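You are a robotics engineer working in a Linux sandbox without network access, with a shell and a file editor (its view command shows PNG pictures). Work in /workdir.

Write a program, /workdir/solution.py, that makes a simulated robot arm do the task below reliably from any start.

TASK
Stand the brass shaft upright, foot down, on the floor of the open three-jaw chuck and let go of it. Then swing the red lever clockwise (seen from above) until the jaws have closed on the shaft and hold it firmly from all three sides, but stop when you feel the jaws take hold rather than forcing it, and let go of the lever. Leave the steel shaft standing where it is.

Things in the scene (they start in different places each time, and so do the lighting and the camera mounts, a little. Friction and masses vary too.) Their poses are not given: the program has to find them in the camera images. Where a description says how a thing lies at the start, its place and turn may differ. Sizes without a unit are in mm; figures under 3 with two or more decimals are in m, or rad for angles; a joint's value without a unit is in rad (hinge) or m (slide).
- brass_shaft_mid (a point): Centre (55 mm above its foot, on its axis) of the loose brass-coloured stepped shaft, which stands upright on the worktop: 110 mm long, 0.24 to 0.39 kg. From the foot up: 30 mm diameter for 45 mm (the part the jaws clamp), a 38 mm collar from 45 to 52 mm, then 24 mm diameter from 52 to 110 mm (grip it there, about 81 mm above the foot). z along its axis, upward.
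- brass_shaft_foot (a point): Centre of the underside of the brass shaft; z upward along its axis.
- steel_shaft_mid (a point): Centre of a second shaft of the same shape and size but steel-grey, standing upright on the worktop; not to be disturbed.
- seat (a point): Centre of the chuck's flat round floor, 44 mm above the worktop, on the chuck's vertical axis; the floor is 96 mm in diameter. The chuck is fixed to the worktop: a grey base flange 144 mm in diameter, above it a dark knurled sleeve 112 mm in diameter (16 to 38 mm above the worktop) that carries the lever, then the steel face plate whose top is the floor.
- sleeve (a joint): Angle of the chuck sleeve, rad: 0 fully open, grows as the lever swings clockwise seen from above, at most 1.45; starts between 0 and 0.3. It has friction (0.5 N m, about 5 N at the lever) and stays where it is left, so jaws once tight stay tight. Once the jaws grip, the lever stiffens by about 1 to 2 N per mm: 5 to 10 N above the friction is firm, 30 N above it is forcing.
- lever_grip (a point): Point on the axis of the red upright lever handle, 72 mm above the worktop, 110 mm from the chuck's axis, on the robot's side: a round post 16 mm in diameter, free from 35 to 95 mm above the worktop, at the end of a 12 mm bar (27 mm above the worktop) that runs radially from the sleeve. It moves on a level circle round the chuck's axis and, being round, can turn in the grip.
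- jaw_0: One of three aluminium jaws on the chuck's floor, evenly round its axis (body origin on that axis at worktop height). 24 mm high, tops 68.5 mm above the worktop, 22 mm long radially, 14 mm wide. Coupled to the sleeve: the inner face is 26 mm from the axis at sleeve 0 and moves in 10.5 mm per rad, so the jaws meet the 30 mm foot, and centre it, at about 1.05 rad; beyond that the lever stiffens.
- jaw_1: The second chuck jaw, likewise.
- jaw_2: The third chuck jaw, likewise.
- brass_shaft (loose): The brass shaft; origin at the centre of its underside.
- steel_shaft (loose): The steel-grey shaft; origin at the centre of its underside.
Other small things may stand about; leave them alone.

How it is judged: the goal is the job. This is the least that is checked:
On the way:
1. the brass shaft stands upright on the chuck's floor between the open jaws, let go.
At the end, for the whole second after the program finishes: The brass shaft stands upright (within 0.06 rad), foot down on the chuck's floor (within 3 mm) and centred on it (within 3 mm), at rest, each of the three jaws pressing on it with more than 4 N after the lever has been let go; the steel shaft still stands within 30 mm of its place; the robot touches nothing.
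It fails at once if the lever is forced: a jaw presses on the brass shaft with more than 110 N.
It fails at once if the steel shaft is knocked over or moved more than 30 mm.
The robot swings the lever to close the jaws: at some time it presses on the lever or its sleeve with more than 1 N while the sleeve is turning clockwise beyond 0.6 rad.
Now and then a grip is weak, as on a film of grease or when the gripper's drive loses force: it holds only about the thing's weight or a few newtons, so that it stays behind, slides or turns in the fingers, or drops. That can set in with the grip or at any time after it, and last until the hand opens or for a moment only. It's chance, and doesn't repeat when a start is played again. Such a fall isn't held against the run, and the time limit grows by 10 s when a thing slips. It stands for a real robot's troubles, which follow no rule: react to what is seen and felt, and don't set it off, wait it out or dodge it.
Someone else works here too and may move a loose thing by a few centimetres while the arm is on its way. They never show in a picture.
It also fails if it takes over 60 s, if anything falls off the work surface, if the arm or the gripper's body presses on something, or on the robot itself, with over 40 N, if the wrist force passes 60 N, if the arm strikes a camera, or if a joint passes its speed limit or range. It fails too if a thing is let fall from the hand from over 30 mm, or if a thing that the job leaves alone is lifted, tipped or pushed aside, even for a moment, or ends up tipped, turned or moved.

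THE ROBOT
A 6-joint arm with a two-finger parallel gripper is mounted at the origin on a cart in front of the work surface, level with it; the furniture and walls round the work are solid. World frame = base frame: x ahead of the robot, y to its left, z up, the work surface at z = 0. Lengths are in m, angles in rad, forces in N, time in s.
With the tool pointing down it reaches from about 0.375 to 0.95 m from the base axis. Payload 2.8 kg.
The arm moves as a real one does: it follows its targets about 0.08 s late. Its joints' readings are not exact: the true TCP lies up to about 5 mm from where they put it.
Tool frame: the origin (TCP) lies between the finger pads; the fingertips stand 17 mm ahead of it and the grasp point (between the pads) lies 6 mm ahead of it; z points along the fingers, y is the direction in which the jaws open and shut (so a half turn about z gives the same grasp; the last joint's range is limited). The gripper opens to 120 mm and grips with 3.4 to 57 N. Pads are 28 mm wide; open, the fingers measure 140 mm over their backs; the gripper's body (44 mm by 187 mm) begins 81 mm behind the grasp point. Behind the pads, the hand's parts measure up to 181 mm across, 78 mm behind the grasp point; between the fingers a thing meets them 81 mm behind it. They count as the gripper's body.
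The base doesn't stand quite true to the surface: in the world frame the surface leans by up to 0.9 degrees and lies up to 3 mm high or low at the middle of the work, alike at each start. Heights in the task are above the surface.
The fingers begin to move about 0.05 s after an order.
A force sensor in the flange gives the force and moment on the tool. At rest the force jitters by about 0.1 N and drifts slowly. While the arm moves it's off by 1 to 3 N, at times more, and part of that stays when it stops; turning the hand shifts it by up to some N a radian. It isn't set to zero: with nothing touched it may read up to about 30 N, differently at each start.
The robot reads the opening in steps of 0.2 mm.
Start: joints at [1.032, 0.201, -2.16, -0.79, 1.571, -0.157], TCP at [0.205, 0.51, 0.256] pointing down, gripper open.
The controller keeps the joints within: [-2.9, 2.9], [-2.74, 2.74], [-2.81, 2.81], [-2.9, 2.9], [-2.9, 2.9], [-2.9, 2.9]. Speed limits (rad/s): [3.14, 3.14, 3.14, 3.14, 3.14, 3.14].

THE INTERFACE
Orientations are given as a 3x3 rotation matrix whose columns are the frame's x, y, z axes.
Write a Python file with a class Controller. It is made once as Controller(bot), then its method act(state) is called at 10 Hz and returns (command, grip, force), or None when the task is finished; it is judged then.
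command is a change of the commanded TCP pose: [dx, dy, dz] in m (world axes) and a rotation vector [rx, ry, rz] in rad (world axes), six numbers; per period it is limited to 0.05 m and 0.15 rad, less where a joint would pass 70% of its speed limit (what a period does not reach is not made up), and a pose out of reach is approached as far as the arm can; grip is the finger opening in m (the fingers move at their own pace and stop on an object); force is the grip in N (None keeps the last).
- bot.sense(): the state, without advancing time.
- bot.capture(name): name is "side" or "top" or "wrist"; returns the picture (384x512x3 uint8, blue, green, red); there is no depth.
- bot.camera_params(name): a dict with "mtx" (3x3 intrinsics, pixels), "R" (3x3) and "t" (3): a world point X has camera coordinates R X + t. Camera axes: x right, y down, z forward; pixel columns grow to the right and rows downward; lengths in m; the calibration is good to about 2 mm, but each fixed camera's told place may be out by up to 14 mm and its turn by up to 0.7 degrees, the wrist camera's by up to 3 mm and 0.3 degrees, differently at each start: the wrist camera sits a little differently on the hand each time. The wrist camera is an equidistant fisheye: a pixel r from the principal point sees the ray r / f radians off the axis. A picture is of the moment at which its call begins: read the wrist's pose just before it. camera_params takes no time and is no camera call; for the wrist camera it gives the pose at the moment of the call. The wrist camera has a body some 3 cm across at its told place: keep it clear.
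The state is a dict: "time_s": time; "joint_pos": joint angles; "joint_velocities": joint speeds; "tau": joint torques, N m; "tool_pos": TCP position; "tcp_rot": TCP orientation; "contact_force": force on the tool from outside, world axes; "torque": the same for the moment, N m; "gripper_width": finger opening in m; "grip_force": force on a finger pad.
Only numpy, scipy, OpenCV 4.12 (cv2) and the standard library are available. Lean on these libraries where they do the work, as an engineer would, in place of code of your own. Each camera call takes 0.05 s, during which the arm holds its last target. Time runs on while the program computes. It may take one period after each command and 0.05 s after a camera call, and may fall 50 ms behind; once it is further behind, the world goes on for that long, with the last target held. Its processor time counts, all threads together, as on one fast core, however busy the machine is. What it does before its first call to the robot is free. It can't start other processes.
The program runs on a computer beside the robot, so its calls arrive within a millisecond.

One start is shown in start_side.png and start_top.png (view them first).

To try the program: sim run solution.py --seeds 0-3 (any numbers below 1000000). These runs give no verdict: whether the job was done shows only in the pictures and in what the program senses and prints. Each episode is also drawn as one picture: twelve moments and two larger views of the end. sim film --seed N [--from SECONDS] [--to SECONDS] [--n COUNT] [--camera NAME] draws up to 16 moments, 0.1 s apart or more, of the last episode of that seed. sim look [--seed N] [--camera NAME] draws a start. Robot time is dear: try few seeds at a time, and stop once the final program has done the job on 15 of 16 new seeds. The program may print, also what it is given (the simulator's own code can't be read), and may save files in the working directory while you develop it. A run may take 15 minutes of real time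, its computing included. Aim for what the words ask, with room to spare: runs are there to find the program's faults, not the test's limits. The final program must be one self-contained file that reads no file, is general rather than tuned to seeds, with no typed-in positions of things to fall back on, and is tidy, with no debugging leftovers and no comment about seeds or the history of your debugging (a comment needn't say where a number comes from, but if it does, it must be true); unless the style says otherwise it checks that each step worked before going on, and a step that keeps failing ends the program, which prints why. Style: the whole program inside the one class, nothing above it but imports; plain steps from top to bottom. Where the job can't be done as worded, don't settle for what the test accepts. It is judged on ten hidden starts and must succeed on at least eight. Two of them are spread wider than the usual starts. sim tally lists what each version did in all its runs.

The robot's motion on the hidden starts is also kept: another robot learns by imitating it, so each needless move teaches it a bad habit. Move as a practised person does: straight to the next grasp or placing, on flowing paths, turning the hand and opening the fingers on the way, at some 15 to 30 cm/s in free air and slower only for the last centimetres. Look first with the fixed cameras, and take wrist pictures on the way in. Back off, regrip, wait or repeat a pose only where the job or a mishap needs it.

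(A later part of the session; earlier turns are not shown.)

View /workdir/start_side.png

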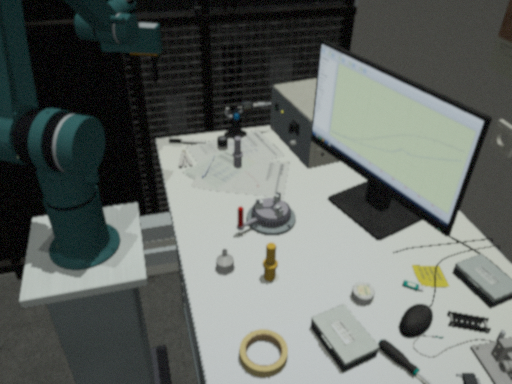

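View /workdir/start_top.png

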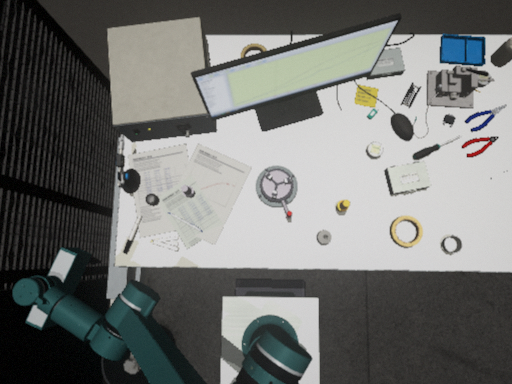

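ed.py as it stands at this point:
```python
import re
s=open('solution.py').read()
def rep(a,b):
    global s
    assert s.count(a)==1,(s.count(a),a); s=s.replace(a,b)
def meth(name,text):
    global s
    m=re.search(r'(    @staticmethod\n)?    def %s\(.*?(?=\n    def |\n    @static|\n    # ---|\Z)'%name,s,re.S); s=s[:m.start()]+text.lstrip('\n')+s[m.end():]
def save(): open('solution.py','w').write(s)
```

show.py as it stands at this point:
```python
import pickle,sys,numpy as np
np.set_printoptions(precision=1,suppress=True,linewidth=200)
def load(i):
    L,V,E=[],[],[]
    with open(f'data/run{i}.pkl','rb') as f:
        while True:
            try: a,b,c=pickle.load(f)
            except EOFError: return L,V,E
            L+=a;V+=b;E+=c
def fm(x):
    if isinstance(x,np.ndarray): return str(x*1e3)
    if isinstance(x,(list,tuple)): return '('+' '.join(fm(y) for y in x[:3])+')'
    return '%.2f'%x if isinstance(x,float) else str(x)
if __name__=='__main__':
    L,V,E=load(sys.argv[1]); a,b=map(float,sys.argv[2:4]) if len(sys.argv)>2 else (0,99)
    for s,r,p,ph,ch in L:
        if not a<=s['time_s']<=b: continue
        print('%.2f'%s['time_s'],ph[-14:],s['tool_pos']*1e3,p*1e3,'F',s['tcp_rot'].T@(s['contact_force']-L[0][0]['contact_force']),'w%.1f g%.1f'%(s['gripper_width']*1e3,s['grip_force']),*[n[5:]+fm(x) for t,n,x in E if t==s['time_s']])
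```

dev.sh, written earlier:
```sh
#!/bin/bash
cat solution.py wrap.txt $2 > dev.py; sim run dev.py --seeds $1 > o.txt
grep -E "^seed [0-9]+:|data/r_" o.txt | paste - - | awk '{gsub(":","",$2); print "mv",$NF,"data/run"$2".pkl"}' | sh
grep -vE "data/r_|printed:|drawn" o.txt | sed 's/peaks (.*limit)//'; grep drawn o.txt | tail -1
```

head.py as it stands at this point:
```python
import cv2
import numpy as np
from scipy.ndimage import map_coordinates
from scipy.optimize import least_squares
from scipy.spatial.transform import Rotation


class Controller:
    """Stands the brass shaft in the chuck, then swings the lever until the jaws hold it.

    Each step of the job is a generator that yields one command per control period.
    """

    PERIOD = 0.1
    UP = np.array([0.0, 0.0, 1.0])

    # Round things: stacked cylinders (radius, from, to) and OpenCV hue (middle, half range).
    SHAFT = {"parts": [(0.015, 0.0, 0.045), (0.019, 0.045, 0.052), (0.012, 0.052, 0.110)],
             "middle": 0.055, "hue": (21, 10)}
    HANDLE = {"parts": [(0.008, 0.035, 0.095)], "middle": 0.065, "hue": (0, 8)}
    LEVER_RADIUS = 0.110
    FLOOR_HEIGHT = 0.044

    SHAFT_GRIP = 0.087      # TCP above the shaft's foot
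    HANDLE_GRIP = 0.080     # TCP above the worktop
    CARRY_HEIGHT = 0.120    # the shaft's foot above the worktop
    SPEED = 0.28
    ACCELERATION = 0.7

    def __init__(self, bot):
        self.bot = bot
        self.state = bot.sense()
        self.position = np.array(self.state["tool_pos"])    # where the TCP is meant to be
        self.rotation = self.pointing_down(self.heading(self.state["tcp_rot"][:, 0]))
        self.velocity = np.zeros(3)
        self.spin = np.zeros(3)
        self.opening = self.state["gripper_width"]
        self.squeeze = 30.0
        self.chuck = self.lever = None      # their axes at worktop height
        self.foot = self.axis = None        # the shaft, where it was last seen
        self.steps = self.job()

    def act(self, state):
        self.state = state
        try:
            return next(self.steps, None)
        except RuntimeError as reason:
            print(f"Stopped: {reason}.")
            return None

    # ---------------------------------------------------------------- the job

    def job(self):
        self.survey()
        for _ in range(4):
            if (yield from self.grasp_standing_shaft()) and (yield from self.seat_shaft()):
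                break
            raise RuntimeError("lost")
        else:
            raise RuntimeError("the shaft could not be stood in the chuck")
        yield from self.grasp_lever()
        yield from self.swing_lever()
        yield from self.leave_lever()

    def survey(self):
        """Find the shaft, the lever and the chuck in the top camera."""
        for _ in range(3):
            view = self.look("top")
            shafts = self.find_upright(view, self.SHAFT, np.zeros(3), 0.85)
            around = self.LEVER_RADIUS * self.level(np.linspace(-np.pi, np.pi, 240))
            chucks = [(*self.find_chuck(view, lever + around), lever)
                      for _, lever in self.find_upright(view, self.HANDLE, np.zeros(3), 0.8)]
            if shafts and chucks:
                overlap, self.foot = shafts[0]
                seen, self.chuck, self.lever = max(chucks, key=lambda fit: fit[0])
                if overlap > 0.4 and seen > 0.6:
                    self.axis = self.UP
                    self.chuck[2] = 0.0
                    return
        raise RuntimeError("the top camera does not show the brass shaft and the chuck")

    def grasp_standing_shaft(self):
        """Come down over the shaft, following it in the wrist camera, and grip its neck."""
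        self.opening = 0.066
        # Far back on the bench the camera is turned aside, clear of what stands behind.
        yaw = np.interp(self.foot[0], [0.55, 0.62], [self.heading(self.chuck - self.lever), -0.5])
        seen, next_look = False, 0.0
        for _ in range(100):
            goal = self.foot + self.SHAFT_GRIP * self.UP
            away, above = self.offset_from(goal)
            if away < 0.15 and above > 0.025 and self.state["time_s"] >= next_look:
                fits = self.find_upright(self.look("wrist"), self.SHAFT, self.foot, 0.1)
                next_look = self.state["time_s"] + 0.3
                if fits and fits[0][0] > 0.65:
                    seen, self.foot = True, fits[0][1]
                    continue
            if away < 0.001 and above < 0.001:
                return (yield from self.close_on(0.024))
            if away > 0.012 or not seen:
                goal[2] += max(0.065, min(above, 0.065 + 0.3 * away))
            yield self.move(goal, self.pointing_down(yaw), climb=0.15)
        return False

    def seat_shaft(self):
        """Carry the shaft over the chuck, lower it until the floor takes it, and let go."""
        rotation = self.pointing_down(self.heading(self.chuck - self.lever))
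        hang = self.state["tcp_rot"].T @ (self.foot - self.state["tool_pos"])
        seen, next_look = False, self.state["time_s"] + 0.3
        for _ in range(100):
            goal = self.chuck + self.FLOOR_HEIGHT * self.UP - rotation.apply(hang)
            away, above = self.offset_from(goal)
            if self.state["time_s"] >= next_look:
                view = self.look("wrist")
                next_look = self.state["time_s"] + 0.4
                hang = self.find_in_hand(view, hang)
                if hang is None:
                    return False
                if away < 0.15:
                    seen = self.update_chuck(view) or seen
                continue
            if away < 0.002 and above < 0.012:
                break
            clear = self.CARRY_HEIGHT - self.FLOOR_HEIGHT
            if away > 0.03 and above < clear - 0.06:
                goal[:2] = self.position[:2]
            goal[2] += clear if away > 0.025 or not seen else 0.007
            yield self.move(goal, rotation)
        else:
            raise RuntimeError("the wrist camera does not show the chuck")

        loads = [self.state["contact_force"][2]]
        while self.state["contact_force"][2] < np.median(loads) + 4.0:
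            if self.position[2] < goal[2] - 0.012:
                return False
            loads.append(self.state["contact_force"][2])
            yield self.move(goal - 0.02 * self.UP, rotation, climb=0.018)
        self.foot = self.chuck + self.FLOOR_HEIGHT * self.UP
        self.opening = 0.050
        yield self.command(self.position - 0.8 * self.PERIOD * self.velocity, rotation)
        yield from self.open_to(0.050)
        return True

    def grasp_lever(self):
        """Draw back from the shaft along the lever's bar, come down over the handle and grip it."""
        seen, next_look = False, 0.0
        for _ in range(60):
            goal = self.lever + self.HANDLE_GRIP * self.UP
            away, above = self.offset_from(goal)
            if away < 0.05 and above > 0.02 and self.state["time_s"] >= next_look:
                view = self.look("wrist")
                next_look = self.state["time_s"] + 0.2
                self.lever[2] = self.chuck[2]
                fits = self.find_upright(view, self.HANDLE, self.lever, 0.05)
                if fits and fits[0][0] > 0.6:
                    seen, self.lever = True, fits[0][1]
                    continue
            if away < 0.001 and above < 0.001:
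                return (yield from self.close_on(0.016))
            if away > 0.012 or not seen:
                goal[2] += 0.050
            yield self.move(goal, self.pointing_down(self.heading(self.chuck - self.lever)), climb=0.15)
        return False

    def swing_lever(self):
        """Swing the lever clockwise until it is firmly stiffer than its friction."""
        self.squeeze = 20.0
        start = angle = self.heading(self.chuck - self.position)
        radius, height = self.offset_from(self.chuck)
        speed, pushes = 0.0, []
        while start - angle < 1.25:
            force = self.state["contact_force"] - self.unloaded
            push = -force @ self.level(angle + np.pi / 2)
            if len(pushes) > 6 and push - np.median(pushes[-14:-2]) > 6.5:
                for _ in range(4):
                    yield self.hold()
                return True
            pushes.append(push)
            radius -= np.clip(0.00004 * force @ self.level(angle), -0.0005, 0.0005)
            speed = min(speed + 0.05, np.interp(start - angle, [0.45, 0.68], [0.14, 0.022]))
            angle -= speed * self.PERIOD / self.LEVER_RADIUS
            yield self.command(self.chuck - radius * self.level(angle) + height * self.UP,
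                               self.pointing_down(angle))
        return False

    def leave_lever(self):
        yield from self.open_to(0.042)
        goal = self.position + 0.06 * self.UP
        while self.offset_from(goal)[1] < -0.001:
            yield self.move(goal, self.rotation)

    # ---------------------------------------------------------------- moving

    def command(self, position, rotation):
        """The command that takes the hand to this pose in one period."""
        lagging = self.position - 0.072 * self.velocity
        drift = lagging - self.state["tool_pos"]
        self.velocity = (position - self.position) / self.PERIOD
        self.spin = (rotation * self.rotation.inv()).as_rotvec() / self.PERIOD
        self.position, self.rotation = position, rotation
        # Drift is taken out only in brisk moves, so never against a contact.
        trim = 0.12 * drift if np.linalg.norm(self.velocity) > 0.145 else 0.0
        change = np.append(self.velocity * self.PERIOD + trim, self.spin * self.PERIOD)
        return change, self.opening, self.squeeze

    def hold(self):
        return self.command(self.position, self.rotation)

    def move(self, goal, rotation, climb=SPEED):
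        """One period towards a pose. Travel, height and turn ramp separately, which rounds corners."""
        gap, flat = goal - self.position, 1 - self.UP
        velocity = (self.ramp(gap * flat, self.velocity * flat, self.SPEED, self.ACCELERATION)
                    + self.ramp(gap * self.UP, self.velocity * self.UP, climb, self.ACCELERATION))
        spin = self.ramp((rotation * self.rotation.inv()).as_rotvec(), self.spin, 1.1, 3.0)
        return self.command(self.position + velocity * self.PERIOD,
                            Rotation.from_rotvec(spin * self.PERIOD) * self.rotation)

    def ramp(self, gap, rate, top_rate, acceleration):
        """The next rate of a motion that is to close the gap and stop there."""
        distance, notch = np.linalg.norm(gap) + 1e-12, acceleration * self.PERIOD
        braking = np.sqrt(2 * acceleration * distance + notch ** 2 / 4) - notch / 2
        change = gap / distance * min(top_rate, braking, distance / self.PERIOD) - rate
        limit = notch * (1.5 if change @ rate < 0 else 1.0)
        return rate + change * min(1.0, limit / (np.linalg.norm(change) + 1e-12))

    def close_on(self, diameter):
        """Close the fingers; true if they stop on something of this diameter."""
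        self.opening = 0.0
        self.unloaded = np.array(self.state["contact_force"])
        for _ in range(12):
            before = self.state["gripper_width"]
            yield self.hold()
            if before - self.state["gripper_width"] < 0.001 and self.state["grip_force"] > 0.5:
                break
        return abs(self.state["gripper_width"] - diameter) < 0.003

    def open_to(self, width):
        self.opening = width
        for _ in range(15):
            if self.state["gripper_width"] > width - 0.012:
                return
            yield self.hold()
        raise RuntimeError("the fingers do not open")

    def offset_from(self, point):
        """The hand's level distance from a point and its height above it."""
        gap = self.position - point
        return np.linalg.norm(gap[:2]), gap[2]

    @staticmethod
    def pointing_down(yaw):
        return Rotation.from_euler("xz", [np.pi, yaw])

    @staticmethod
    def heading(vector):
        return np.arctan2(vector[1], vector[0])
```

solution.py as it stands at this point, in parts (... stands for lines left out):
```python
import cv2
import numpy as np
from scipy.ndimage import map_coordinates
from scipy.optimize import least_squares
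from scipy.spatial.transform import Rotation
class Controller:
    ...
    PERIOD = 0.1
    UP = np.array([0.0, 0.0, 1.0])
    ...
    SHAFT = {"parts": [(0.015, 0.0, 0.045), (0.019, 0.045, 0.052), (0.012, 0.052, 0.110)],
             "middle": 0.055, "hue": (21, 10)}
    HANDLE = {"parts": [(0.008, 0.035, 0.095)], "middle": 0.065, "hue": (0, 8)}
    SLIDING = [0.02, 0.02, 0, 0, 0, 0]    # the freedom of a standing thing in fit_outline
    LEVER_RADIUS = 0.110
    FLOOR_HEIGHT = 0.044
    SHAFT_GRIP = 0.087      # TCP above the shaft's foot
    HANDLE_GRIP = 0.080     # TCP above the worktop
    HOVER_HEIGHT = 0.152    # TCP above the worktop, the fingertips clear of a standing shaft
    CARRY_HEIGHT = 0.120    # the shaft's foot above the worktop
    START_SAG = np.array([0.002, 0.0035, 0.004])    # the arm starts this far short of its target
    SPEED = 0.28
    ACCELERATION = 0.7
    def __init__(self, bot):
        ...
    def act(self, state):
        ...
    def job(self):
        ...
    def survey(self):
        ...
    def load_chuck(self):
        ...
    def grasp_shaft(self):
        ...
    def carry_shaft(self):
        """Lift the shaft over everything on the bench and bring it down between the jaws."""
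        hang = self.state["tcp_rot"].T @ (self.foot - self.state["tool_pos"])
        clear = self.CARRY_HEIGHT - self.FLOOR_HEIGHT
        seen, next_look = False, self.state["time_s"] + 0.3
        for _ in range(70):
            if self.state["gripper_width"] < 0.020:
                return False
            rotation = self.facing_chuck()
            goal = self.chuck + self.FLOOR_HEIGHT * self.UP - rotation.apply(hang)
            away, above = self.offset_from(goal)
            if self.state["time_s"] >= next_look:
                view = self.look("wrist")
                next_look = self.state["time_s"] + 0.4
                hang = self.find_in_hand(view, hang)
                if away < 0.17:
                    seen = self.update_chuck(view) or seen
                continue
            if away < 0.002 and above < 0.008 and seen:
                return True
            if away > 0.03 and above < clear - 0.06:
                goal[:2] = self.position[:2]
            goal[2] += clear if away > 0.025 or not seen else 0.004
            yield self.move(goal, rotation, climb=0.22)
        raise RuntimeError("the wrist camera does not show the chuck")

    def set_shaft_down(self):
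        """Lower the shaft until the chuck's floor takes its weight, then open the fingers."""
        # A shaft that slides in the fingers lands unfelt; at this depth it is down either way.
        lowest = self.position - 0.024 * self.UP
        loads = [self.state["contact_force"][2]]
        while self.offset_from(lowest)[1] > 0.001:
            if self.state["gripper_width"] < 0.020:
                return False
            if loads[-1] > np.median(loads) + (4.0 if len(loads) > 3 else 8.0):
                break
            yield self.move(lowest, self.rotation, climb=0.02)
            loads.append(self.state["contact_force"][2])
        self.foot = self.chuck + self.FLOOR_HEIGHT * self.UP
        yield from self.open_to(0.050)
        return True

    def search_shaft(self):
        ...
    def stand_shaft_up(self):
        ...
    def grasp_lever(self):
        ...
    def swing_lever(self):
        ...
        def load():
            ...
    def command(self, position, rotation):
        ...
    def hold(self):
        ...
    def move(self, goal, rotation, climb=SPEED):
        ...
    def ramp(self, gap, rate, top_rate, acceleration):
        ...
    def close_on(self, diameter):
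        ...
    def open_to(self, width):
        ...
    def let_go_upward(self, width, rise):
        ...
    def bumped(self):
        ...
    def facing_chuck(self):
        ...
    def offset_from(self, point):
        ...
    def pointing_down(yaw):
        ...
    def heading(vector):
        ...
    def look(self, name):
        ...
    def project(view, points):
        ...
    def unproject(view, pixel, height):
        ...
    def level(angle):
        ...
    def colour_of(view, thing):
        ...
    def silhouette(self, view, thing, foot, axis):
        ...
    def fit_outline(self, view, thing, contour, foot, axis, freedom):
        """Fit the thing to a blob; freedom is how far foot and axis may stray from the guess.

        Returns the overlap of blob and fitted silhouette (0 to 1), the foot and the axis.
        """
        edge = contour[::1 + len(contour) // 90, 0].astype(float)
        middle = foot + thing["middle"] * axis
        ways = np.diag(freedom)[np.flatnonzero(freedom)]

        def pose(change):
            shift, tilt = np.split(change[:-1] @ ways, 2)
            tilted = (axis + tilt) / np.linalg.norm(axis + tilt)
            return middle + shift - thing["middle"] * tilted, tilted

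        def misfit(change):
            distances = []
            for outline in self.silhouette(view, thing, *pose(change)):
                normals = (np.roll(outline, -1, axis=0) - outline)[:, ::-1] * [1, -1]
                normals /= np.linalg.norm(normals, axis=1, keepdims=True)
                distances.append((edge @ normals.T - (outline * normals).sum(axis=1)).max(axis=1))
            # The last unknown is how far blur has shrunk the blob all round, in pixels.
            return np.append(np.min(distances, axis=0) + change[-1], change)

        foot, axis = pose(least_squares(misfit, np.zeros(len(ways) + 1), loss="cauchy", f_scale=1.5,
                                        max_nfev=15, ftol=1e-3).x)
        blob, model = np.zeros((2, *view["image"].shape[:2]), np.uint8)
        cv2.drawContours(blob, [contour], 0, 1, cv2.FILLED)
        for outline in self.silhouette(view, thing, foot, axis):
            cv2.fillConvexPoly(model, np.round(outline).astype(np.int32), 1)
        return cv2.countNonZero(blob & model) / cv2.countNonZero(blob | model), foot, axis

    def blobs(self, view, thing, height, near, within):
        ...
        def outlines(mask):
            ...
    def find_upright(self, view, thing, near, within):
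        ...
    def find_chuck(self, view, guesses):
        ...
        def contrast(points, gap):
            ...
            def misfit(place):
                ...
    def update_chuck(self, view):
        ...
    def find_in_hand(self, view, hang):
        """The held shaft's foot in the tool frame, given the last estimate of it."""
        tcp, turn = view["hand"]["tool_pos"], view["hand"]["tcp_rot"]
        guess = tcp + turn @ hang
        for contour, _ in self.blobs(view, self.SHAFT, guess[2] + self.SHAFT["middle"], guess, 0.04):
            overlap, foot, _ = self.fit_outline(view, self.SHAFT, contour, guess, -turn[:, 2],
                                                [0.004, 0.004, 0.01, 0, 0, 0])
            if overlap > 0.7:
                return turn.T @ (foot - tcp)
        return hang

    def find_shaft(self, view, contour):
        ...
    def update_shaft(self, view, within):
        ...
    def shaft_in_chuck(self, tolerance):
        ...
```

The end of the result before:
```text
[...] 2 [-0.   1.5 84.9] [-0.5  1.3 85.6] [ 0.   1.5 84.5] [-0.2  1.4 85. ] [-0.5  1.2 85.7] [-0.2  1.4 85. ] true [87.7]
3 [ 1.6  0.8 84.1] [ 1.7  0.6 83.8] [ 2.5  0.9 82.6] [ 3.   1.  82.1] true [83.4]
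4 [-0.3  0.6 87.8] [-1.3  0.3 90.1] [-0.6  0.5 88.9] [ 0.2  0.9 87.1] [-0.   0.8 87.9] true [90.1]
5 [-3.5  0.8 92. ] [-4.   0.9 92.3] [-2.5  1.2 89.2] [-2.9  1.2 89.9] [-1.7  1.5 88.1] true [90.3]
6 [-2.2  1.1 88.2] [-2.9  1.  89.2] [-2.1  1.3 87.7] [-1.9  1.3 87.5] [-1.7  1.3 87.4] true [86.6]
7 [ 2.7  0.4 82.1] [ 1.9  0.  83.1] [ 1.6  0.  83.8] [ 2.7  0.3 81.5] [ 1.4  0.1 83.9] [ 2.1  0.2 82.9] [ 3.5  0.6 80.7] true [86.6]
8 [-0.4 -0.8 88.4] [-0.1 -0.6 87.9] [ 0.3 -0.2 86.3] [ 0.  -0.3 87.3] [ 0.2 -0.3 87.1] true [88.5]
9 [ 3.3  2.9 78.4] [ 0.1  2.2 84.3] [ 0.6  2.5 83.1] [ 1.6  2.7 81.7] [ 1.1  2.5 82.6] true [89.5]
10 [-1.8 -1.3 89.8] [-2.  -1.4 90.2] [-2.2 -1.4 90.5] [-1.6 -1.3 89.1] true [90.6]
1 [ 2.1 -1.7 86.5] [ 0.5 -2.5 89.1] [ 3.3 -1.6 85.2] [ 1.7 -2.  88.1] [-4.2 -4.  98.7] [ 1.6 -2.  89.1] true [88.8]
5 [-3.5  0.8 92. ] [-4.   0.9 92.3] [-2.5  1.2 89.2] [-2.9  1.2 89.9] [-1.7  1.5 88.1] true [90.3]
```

```bash
cd /workdir; python3 - <<'E'
from ed import *
rep("f_scale=1.5","f_scale=0.8"); rep("(21, 10)","(20, 11)")
rep("                return turn.T @ (foot - tcp)\n",'''                change = turn.T @ (foot - tcp) - hang
                # A big change is a slip; small ones are mostly noise, and are averaged.
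                return hang + change * (1.0 if abs(change[2]) > 0.010 else 0.3)
''')
rep("above < 0.008 and seen","above < 0.011 and seen"); rep("else 0.004\n","else 0.007\n"); rep("self.position - 0.024 *","self.position - 0.026 *")
save()
E
./dev.sh 11-22
```

```text
seed 11: ran (12.1 s)
  : {'wrist_N': 22.12, 'joint_speed': 0.49}
    The jaws hold: 8.4 N above the lever's friction.
    Done: the shaft is clamped in the chuck.
seed 12: ran (13.35 s)
  : {'wrist_N': 15.79, 'joint_speed': 0.51}
    The jaws hold: 6.6 N above the lever's friction.
    Done: the shaft is clamped in the chuck.
seed 13: ran (13.95 s)
  : {'wrist_N': 21.28, 'joint_speed': 0.52}; upsets: ['brass_shaft was moved 32 mm at 2.7 s']
    The jaws hold: 6.6 N above the lever's friction.
    Done: the shaft is clamped in the chuck.
seed 14: ran (12.45 s)
  : {'wrist_N': 21.58, 'joint_speed': 0.49}
    The jaws hold: 6.4 N above the lever's friction.
    Done: the shaft is clamped in the chuck.
seed 15: ran (11.25 s)
  : {'wrist_N': 12.75, 'joint_speed': 0.49}
    The jaws hold: 6.9 N above the lever's friction.
    Done: the shaft is clamped in the chuck.
seed 16: ran (13.5 s)
  : {'wrist_N': 15.84, 'joint_speed': 0.52}; upsets: ['brass_shaft was moved 20 mm at 2.7 s']
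    The jaws hold: 6.7 N above the lever's friction.
    Done: the shaft is clamped in the chuck.
seed 17: ran (11.6 s)
  : {'wrist_N': 24.82, 'joint_speed': 0.5}
    The jaws hold: 6.8 N above the lever's friction.
    Done: the shaft is clamped in the chuck.
seed 18: ran (11.45 s)
  : {'wrist_N': 18.77, 'joint_speed': 0.5}; upsets: ['brass_shaft was moved 35 mm at 1.6 s']
    The jaws hold: 6.2 N above the lever's friction.
    Done: the shaft is clamped in the chuck.
seed 19: ran (11.95 s)
  : {'wrist_N': 16.77, 'joint_speed': 0.5}
    The jaws hold: 7.0 N above the lever's friction.
    Done: the shaft is clamped in the chuck.
seed 20: ran (12.55 s)
  : {'wrist_N': 28.76, 'joint_speed': 0.49}; upsets: ['brass_shaft was moved 26 mm at 1.2 s']
    The jaws hold: 7.6 N above the lever's friction.
    Done: the shaft is clamped in the chuck.
seed 21: ran (12.5 s)
  : {'wrist_N': 17.25, 'joint_speed': 0.51}
    The jaws hold: 6.6 N above the lever's friction.
    Done: the shaft is clamped in the chuck.
seed 22: ran (12.9 s)
  : {'wrist_N': 18.64, 'joint_speed': 0.49}
    The jaws hold: 6.3 N above the lever's friction.
    Done: the shaft is clamped in the chuck.
12 run
seed 22 drawn, picture: /workdir/pics/film_44_22.png
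```

```bash
cd /workdir; mk(){ cat > $1 <<E

B2=Controller
class Controller(B2):
    n=0
    def act(self,s):
        r=super().act(s)
        g=self.steps; ph=[]
        while g is not None and hasattr(g,'gi_yieldfrom'): ph.append(g.__name__); g=g.gi_yieldfrom
        if r is not None and '$2' in ph:
            self.n+=1
            if $3: r=(r[0],$4,$5)
        return r
E
}
mk i_drop.txt carry_shaft "8<=self.n<=9" 0.032 "r[2]"; mk i_stay.txt carry_shaft "self.n<=4" 0.026 "r[2]"; mk i_lever.txt swing_lever "self.n<=40" "r[1]" 3.4
./dev.sh 0-3 i_drop.txt; ./dev.sh 4-5 i_stay.txt; ./dev.sh 6-7 i_lever.txt
```

```text
seed 0: ran (26.77 s, 0.23 s of it while the program computed)
  : {'wrist_N': 9.16, 'joint_speed': 0.35}
    Stopped: the shaft could not be stood in the chuck.
seed 1: ran (29.04 s, 1.79 s of it while the program computed)
  : {'wrist_N': 9.73, 'joint_speed': 0.43}
    Stopped: the shaft could not be stood in the chuck.
seed 2: ran (28.06 s, 0.91 s of it while the program computed)
  : {'wrist_N': 12.18, 'joint_speed': 0.36}; upsets: ['brass_shaft was moved 19 mm at 3.2 s']
    Stopped: the shaft could not be stood in the chuck.
seed 3: ran (28.84 s, 1.44 s of it while the program computed)
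  : {'wrist_N': 13.03, 'joint_speed': 0.32}; upsets: ['brass_shaft was moved 25 mm at 2.7 s']
    Stopped: the shaft could not be stood in the chuck.
4 run
seed 3 drawn, picture: /workdir/pics/film_48_3.png
seed 4: ran (15.25 s)
  : {'wrist_N': 17.29, 'joint_speed': 0.5}
    The jaws hold: 7.2 N above the lever's friction.
    Done: the shaft is clamped in the chuck.
seed 5: ran (13.3 s)
  : {'wrist_N': 18.06, 'joint_speed': 0.5}
    The jaws hold: 7.0 N above the lever's friction.
    Done: the shaft is clamped in the chuck.
2 run
seed 5 drawn, picture: /workdir/pics/film_50_5.png
seed 6: ran (15.55 s)
  : {'wrist_N': 17.35, 'joint_speed': 0.5}
    Stopped: the jaws were not felt to take hold.
seed 7: ran (18.65 s)
  : {'wrist_N': 18.53, 'joint_speed': 0.5}
    Stopped: the jaws were not felt to take hold.
2 run
seed 7 drawn, picture: /workdir/pics/film_52_7.png
```

```bash
cd /workdir; python3 show.py 0 4.9 12.5 | cut -c1-230; python3 show.py 6 7.5 12 | cut -c1-170; sim film --seed 0 --from 5 --to 11 --n 16
```

View /workdir/pics/film_48_3.png

```text
4.95 ck/carry_shaft [ 537.8 -196.8  193. ] [ 543.9 -149.8  207.4] F [3.3 6.6 3.2] w23.4 g30.0 in_hand([-0.8  0.6 87.4] 0.03)
5.10 ck/carry_shaft [ 543.4 -175.5  206.8] [ 546.1 -121.8  207.4] F [ 0.7 10.   2. ] w28.1 g0.5
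5.20 ck/carry_shaft [ 545.6 -146.6  208.2] [548.2 -93.9 207.4] F [3.3 7.2 0.7] w31.5 g0.0
5.30 ck/carry_shaft [ 546.8 -117.6  207.1] [550.4 -66.  207.4] F [4.9 5.7 1.2] w25.6 g0.0
5.40 upward/open_to [548.5 -89.4 206.4] [551.7 -48.6 207.4] F [3.1 4.1 2. ] w5.1 g0.0
5.50 upward/open_to [550.1 -63.8 206.1] [552.3 -41.6 207.4] F [3.  4.3 0.2] w8.1 g0.0
5.60 upward/open_to [551.2 -48.7 206.1] [552.3 -41.6 207.4] F [ 3.7  3.3 -0.2] w32.7 g0.0
5.70 search_shaft [552.1 -43.1 206.7] [552.3 -41.6 207.4] F [3.9 4.7 0.1] w58.8 g0.0 shaft((0.90 [ 526.5 -104.6   19. ] [-150.7  988.6    0. ]) 0.06) shaft((0.53 [ 808.3 -349.2   19. ] [687.7 726.    0. ]) 0.06)
5.85 ck/grasp_shaft [552.2 -42.8 207.1] [546.1 -38.3 200.4] F [3.9 5.4 0.3] w65.6 g0.0 shaft((0.91 [ 527.8 -106.    19. ] [-175.6  984.5    0. ]) 0.06) shaft((0.55 [ 861.6 -301.1   19. ] [-815.8 -578.3    0. ]) 0.09) shaft((0.91 [
6.05 ck/grasp_shaft [551.8 -41.6 207.2] [533.7 -31.9 186.4] F [ 4.3  6.  -1. ] w60.3 g0.0
6.15 ck/grasp_shaft [545.  -37.3 201.6] [520.5 -24.1 170.4] F [ 4.1  5.1 -2.5] w54.7 g0.0 shaft((0.89 [ 527.7 -106.2   19. ] [-170.1  985.4    0. ]) 0.06)
6.30 ck/grasp_shaft [531.8 -30.1 186.6] [513.4 -19.8 158.7] F [ 2.9  6.5 -2.6] w53.9 g0.0
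6.40 ck/grasp_shaft [519.8 -23.2 171.2] [512.7 -19.4 152.2] F [1.3 2.9 2.3] w53.9 g0.0
6.50 ck/grasp_shaft [513.5 -19.6 159.9] [513.5 -20.6 152.2] F [-0.   2.2  1.1] w53.9 g0.0 shaft((0.92 [ 528.6 -107.3   19. ] [-170.9  985.3    0. ]) 0.05)
6.65 ck/grasp_shaft [513.6 -19.5 155.2] [513.5 -20.6 152. ] F [2.1 3.5 0.2] w53.9 g0.0
6.75 ck/grasp_shaft [513.6 -19.5 155.1] [513.5 -20.6 152. ] F [ 0.7  1.9 -0.1] w53.9 g0.0
6.85 ck/grasp_shaft [513.7 -19.6 155.1] [514.2 -21.4 152. ] F [ 1.3  2.3 -0.7] w53.9 g0.0 shaft((0.78 [ 529.7 -108.1   19. ] [-176.7  984.3    0. ]) 0.08)
7.00 ck/grasp_shaft [513.7 -19.5 155.1] [514.2 -21.4 152. ] F [ 0.4  0.2 -0. ] w53.9 g0.0
7.10 ck/grasp_shaft [513.7 -19.5 154.8] [514.2 -21.4 152. ] F [ 0.9 -0.3 -0.9] w53.9 g0.0
7.20 ck/grasp_shaft [513.6 -19.5 154.6] [515.3 -22.2 152. ] F [ 0.7 -1.2 -0. ] w53.9 g0.0 shaft((0.74 [ 530.9 -108.8   19. ] [-177.2  984.2    0. ]) 0.06)
7.35 ck/grasp_shaft [513.6 -19.5 154.6] [515.3 -22.2 152. ] F [-0.2 -1.2 -0.9] w53.9 g0.0
7.45 ck/grasp_shaft [513.1 -19.5 153.7] [515.3 -22.2 145. ] F [ 0.5 -2.9  0.7] w53.9 g0.0
7.55 ck/grasp_shaft [514.2 -19.5 152.8] [516.1 -21.8 131. ] F [ 1.2 -2.5 -0.9] w53.9 g0.0 shaft((0.92 [ 531.7 -108.4   19. ] [-177.9  984.     0. ]) 0.05)
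7.70 ck/grasp_shaft [516.6 -19.8 145.2] [516.1 -21.8 115. ] F [ 1.8 -3.3 -1.5] w53.9 g0.0
7.80 ck/grasp_shaft [517.  -19.9 130.7] [516.1 -21.8  99. ] F [ 2.2 -4.3  0.4] w53.9 g0.0
7.90 ck/grasp_shaft [518.5 -20.5 115.2] [516.8 -21.8  83. ] F [ 1.9 -3.8 -1.1] w53.9 g0.0 shaft((0.93 [ 532.4 -108.4   19. ] [-177.8  984.1    0. ]) 0.07)
8.05 ck/grasp_shaft [519.1 -20.   98.5] [516.8 -21.8  67. ] F [ 2.5 -2.7 -2. ] w53.9 g0.0
8.15 ck/grasp_shaft [515.8 -19.7  81.1] [516.8 -21.8  51. ] F [ 0.9 -6.3  1.3] w53.9 g0.0
8.25 ck/grasp_shaft [515.4 -20.   64.7] [517.3 -21.8  35.5] F [-0.6 -4.5 -0.2] w53.9 g0.0 shaft((0.94 [ 533.1 -108.3   19. ] [-179.4  983.8    0. ]) 0.09)
8.40 ck/grasp_shaft [516.4 -19.5  48.6] [517.3 -21.8  26.9] F [ 1.6 -4.  -3.2] w53.9 g0.0
8.50 shaft/close_on [516.1 -20.3  34.8] [517.3 -21.8  26.9] F [ 1.  -4.6  1.5] w53.9 g0.0
8.60 shaft/close_on [515.4 -20.4  27.4] [517.3 -21.8  26.9] F [-0.7 -4.9  1.9] w47.8 g0.0
8.70 shaft/close_on [517.2 -20.2  28.1] [517.3 -21.8  26.9] F [ 0.7 -3.1  1.4] w23.9 g8.5
8.80 stand_shaft_up [517.5 -20.4  28.2] [517.4 -22.   28.1] F [ 0.7 -4.9  0.4] w23.9 g6.0
8.90 stand_shaft_up [517.7 -20.4  28.2] [517.5 -22.8  31.4] F [ 0.8 -5.3  0.4] w23.9 g6.0
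9.00 stand_shaft_up [517.7 -20.6  28.2] [517.8 -24.3  36.8] F [ 1.6 -4.9  0.1] w23.9 g5.9
9.10 stand_shaft_up [517.5 -22.2  30.6] [518.3 -27.   43.8] F [ 0.8 -5.4  3.5] w23.9 g6.0
9.20 stand_shaft_up [519.5 -24.7  37.7] [519.  -31.1  52.1] F [ 0.  -4.6  3.4] w23.9 g6.0
9.30 stand_shaft_up [521.2 -28.3  46.6] [520.1 -36.9  61.1] F [ 0.3 -4.1  3.5] w23.9 g6.0
9.40 stand_shaft_up [520.9 -32.7  55.1] [521.5 -44.5  70. ] F [ 1.  -5.6  2.6] w23.9 g6.0
9.50 stand_shaft_up [521.5 -38.9  64.3] [523.2 -53.7  78.1] F [ 1.5 -4.3  2.9] w23.9 g6.0
9.60 stand_shaft_up [521.3 -46.7  72.4] [525.1 -64.3  84.9] F [-0.  -3.2  1.1] w23.9 g6.0
9.70 stand_shaft_up [520.4 -55.6  78.8] [527.1 -75.6  90. ] F [ 1.5 -4.7  3. ] w23.9 g6.0
9.80 stand_shaft_up [523.6 -66.8  85.7] [529.2 -86.9  93.3] F [ 1.3 -4.3  1.5] w23.9 g6.0
9.90 stand_shaft_up [526.9 -78.5  90.8] [531.2 -97.6  94.9] F [ 1.7 -5.3  1.9] w23.9 g6.0
10.00 stand_shaft_up [529.2 -89.8  93.7] [ 532.9 -107.    95.3] F [ 1.8 -4.7  2.8] w23.9 g6.0
10.10 stand_shaft_up [ 531.2 -100.4   94.9] [ 534.3 -114.7   94.8] F [ 0.9 -3.5  1.8] w23.9 g6.0
10.20 stand_shaft_up [ 533.4 -109.5   96.3] [ 535.3 -120.4   93.9] F [ 1.2 -5.1  3.4] w23.9 g6.0
10.30 stand_shaft_up [ 535.9 -117.    97.9] [ 535.9 -123.8   93.3] F [ 0.2 -4.4  1.3] w23.9 g6.0
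10.40 stand_shaft_up [ 537.4 -122.    97.3] [ 536.2 -125.    93. ] F [ 2.3 -5.  -2.5] w23.9 g6.0
10.50 stand_shaft_up [ 538.4 -124.6   96.5] [ 536.2 -125.    93. ] F [ 2.4 -4.1 -5.1] w23.9 g6.0
10.60 upward/open_to [ 537.3 -125.    94.6] [ 536.2 -125.    93. ] F [ 1.6 -3.7 -2.9] w23.9 g6.0
10.70 upward/open_to [ 536.4 -124.9   93.3] [ 536.2 -125.    93. ] F [ 0.9 -3.5 -0.8] w30.0 g0.0
10.80 /let_go_upward [ 536.3 -124.8   93. ] [ 536.2 -125.   100. ] F [ 0.8 -4.6 -0.6] w54.7 g0.0
10.90 /let_go_upward [ 535.  -124.4   92.1] [ 536.2 -125.   114. ] F [ 0.3 -3.3  0.7] w64.7 g0.0
11.00 /let_go_upward [ 533.9 -124.    98.6] [ 536.2 -125.   133.8] F [ 0.5 -4.2  2.5] w65.9 g0.0
11.10 /let_go_upward [ 534.  -124.1  114.7] [ 536.2 -125.   146.7] F [-0.9 -5.1  1.8] w65.9 g0.0
11.20 /let_go_upward [ 534.9 -124.2  134.1] [ 536.2 -125.   152. ] F [ 2.1 -5.3 -0.1] w65.9 g0.0
11.30 search_shaft [ 535.5 -124.3  146.1] [ 536.2 -125.   152. ] F [ 0.5 -5.1 -1.2] w65.9 g0.0 shaft((0.89 [ 541.5 -147.2   19. ] [-196.   980.6    0. ]) 0.07)
11.45 ck/grasp_shaft [ 535.3 -124.5  150.3] [ 534.8 -118.1  152. ] F [ 0.6 -4.6  0.7] w65.9 g0.0 shaft((0.90 [ 542.  -147.8   19. ] [-204.4  978.9    0. ]) 0.07) shaft((0.90 [ 542.2 -148.1   19. ] [-206.5  978.4    0. ]) 0.05)
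11.65 ck/grasp_shaft [ 534.9 -124.4  150.5] [ 532.2 -104.4  152. ] F [ 0.7 -4.8  0.3] w60.3 g0.0
11.75 ck/grasp_shaft [ 536.  -118.7  153.1] [528.2 -83.8 152. ] F [-2.5 -4.3 -0.7] w54.7 g0.0 shaft((0.89 [ 541.7 -146.8   19. ] [-203.3  979.1    0. ]) 0.05)
11.90 ck/grasp_shaft [ 531.5 -101.   152.2] [525.4 -69.  152. ] F [-3.7 -4.   0.3] w53.9 g0.0
12.00 ck/grasp_shaft [527.8 -80.9 152.1] [523.9 -61.2 145. ] F [-0.3 -4.7  1.3] w53.9 g0.0
12.10 ck/grasp_shaft [526.2 -67.  151.9] [523.9 -62.4 131. ] F [ 1.7 -4.3  0.4] w53.9 g0.0 shaft((0.92 [ 541.8 -148.6   19. ] [-203.8  979.     0. ]) 0.07)
12.25 ck/grasp_shaft [526.8 -61.8 145.9] [523.9 -62.4 115. ] F [ 2.  -4.4 -2.3] w53.9 g0.0
12.35 ck/grasp_shaft [526.4 -61.6 130.6] [523.9 -62.4  99. ] F [ 2.  -3.9  0.1] w53.9 g0.0
12.45 ck/grasp_shaft [526.  -61.7 113.8] [524.3 -62.7  83. ] F [ 1.5 -5.9 -0.9] w53.9 g0.0 shaft((0.94 [ 542.  -148.9   19. ] [-201.   979.6    0. ]) 0.06)
7.55 swing_lever [486.6 -87.4  83.8] [483.6 -60.8  82.9] F [ 3.  10.6  4.4] w15.9 g3.4
7.65 swing_lever [484.9 -78.2  83.6] [484.7 -47.   82.9] F [ 0.  10.3 -1.9] w15.9 g3.4
7.75 swing_lever [484.1 -64.7  83. ] [487.6 -33.3  83. ] F [-1.3 11.5 -5. ] w16.1 g3.4
7.85 swing_lever [485.1 -50.5  82.6] [491.4 -22.1  83.1] F [-2.  11.2 -5.4] w16.1 g3.4
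7.95 swing_lever [487.1 -36.4  82.7] [494.  -16.6  83. ] F [7.8 9.6 5.1] w15.9 g3.4
8.05 swing_lever [489.9 -26.4  82.9] [495.5 -13.8  82.8] F [6.5 9.3 6.7] w15.9 g3.4
8.15 swing_lever [491.8 -21.3  82.9] [496.6 -11.9  82.7] F [ 3.5 10.   3.3] w15.9 g3.4
8.25 swing_lever [493.  -18.6  82.8] [497.6 -10.   82.7] F [2.1 9.3 0.8] w15.9 g3.4
8.35 swing_lever [493.9 -16.6  82.8] [498.6  -8.1  82.7] F [ 0.3 10.4 -2.7] w15.9 g3.4
8.45 swing_lever [494.8 -14.7  82.7] [499.6  -6.1  82.8] F [-0.5 10.4 -3.3] w15.9 g3.4
8.55 swing_lever [495.8 -12.7  82.7] [500.7  -4.2  82.9] F [-0.1 10.6 -3.5] w15.9 g3.4
8.65 swing_lever [496.8 -10.8  82.7] [501.8  -2.3  82.9] F [ 0.2 10.  -3.1] w15.9 g3.4
8.75 swing_lever [497.9  -8.8  82.7] [503.   -0.4  83. ] F [ 0.3 10.6 -3.3] w15.9 g3.4
8.85 swing_lever [498.8  -7.1  82.7] [504.2   1.4  83. ] F [ 0.2 12.1 -3.7] w16.1 g3.4
8.95 swing_lever [500.   -5.6  82.7] [505.4   3.2  83. ] F [ 1.4 11.2 -1.5] w19.5 g3.4
9.05 upward/open_to [501.4  -4.1  82.7] [505.4   3.2  83. ] F [ 4.  11.5  0. ] w23.4 g3.4
9.15 upward/open_to [502.7  -2.   82.9] [505.4   3.2  83. ] F [4.5 5.9 2. ] w22.0 g1.3
9.25 let_go_upward [505.2  -0.9  84.1] [505.4   3.2  90. ] F [ 6.4  5.5 -0.4] w38.8 g0.0
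9.35 let_go_upward [503.6   0.9  82.7] [505.4   3.2 104. ] F [6.6 3.9 1.4] w41.7 g0.0
9.45 let_go_upward [502.7   2.1  89.5] [505.4   3.2 122.6] F [5.1 4.5 1.3] w42.0 g0.0
9.55 let_go_upward [503.4   2.2 105.3] [505.4   3.2 134.2] F [5.1 4.1 0.3] w42.0 g0.0
9.65 let_go_upward [504.7   2.3 123.6] [505.4   3.2 138. ] F [ 5.8  3.4 -1.1] w42.0 g0.0
9.75 grasp_lever [505.    2.4 134. ] [500.9  -2.1 132.7] F [ 5.7  4.8 -1.2] w42.0 g0.0 upright(((0.80 [497.4  -6.3   2.7])) 0.02)
9.90 grasp_lever [504.5   2.5 136.2] [497.4  -6.3 120.4] F [4.5 3.6 0.3] w46.6 g0.0
10.00 grasp_lever [505.1  -1.1 134.1] [497.4  -6.3 104.4] F [ 5.3  3.8 -1.8] w49.5 g0.0
10.10 grasp_lever [501.4  -3.7 119.8] [497.4  -6.3  90.1] F [ 4.2  4.9 -2. ] w50.0 g0.0
10.20 grasp_lever [500.9  -3.8 103.5] [497.4  -6.3  82.8] F [ 5.6  5.1 -0.2] w50.0 g0.0
10.30 lever/close_on [499.2  -3.7  89.4] [497.4  -6.3  82.8] F [5.  5.4 0.9] w50.0 g0.0
10.40 lever/close_on [498.9  -3.8  83.6] [497.4  -6.3  82.8] F [3.8 5.6 0.5] w43.7 g0.0
10.50 lever/close_on [500.5  -4.9  84.9] [497.4  -6.3  82.8] F [ 5.   4.  -1.4] w19.0 g0.0
10.60 lever/close_on [500.   -5.9  84.8] [497.4  -6.3  82.8] F [ 6.3  5.  -2. ] w15.6 g14.0
10.70 swing_lever [499.9  -6.1  84.8] [498.7  -4.5  82.9] F [8.6 3.7 0.1] w15.6 g14.0
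10.80 swing_lever [499.8  -6.2  84.8] [500.   -2.7  83. ] F [ 6.9  4.8 -4.3] w15.9 g3.4
10.90 swing_lever [499.7  -6.2  84.4] [501.3  -0.9  83.1] F [ 6.6  5.6 -7.1] w15.9 g3.4
11.00 swing_lever [499.5  -6.1  84.2] [502.8   0.8  83.2] F [ 9.5  7.3 -5. ] w15.9 g3.4
11.10 swing_lever [500.1  -5.5  84.1] [504.2   2.5  83.4] F [ 7.9 12.  -6.8] w17.6 g3.4
11.20 swing_lever [501.5  -3.8  84.1] [505.7   4.1  83.5] F [10.  11.  -6.5] w22.0 g3.4
11.30 upward/open_to [502.9  -2.3  84.1] [505.7   4.1  83.5] F [10.  12.2 -5.1] w26.1 g3.4
11.40 upward/open_to [503.5  -0.5  83.7] [505.7   4.1  83.5] F [ 9.   7.4 -2.1] w22.0 g2.2
11.50 let_go_upward [502.6   2.9  82.4] [505.7   4.1  90.5] F [5.1 4.1 0.1] w38.8 g0.0
11.60 let_go_upward [502.2   3.8  81.9] [505.7   4.1 104.5] F [6.1 4.3 0.4] w41.7 g0.0
11.70 let_go_upward [501.5   4.5  88.8] [505.7   4.1 123.1] F [6.1 3.8 0.5] w42.0 g0.0
11.80 let_go_upward [502.3   4.6 104.6] [505.7   4.1 134.7] F [ 5.8  4.9 -0.2] w42.0 g0.0
11.90 let_go_upward [503.8   4.7 123. ] [505.7   4.1 138.5] F [ 5.   5.  -2.5] w42.0 g0.0
12.00 grasp_lever [504.4   4.7 133.6] [501.4  -1.4 132.7] F [ 4.7  4.8 -1.7] w42.0 g0.0 upright(((0.78 [497.5  -6.4   2.7])) 0.03)
picture: /workdir/pics/part_0_0.png
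```

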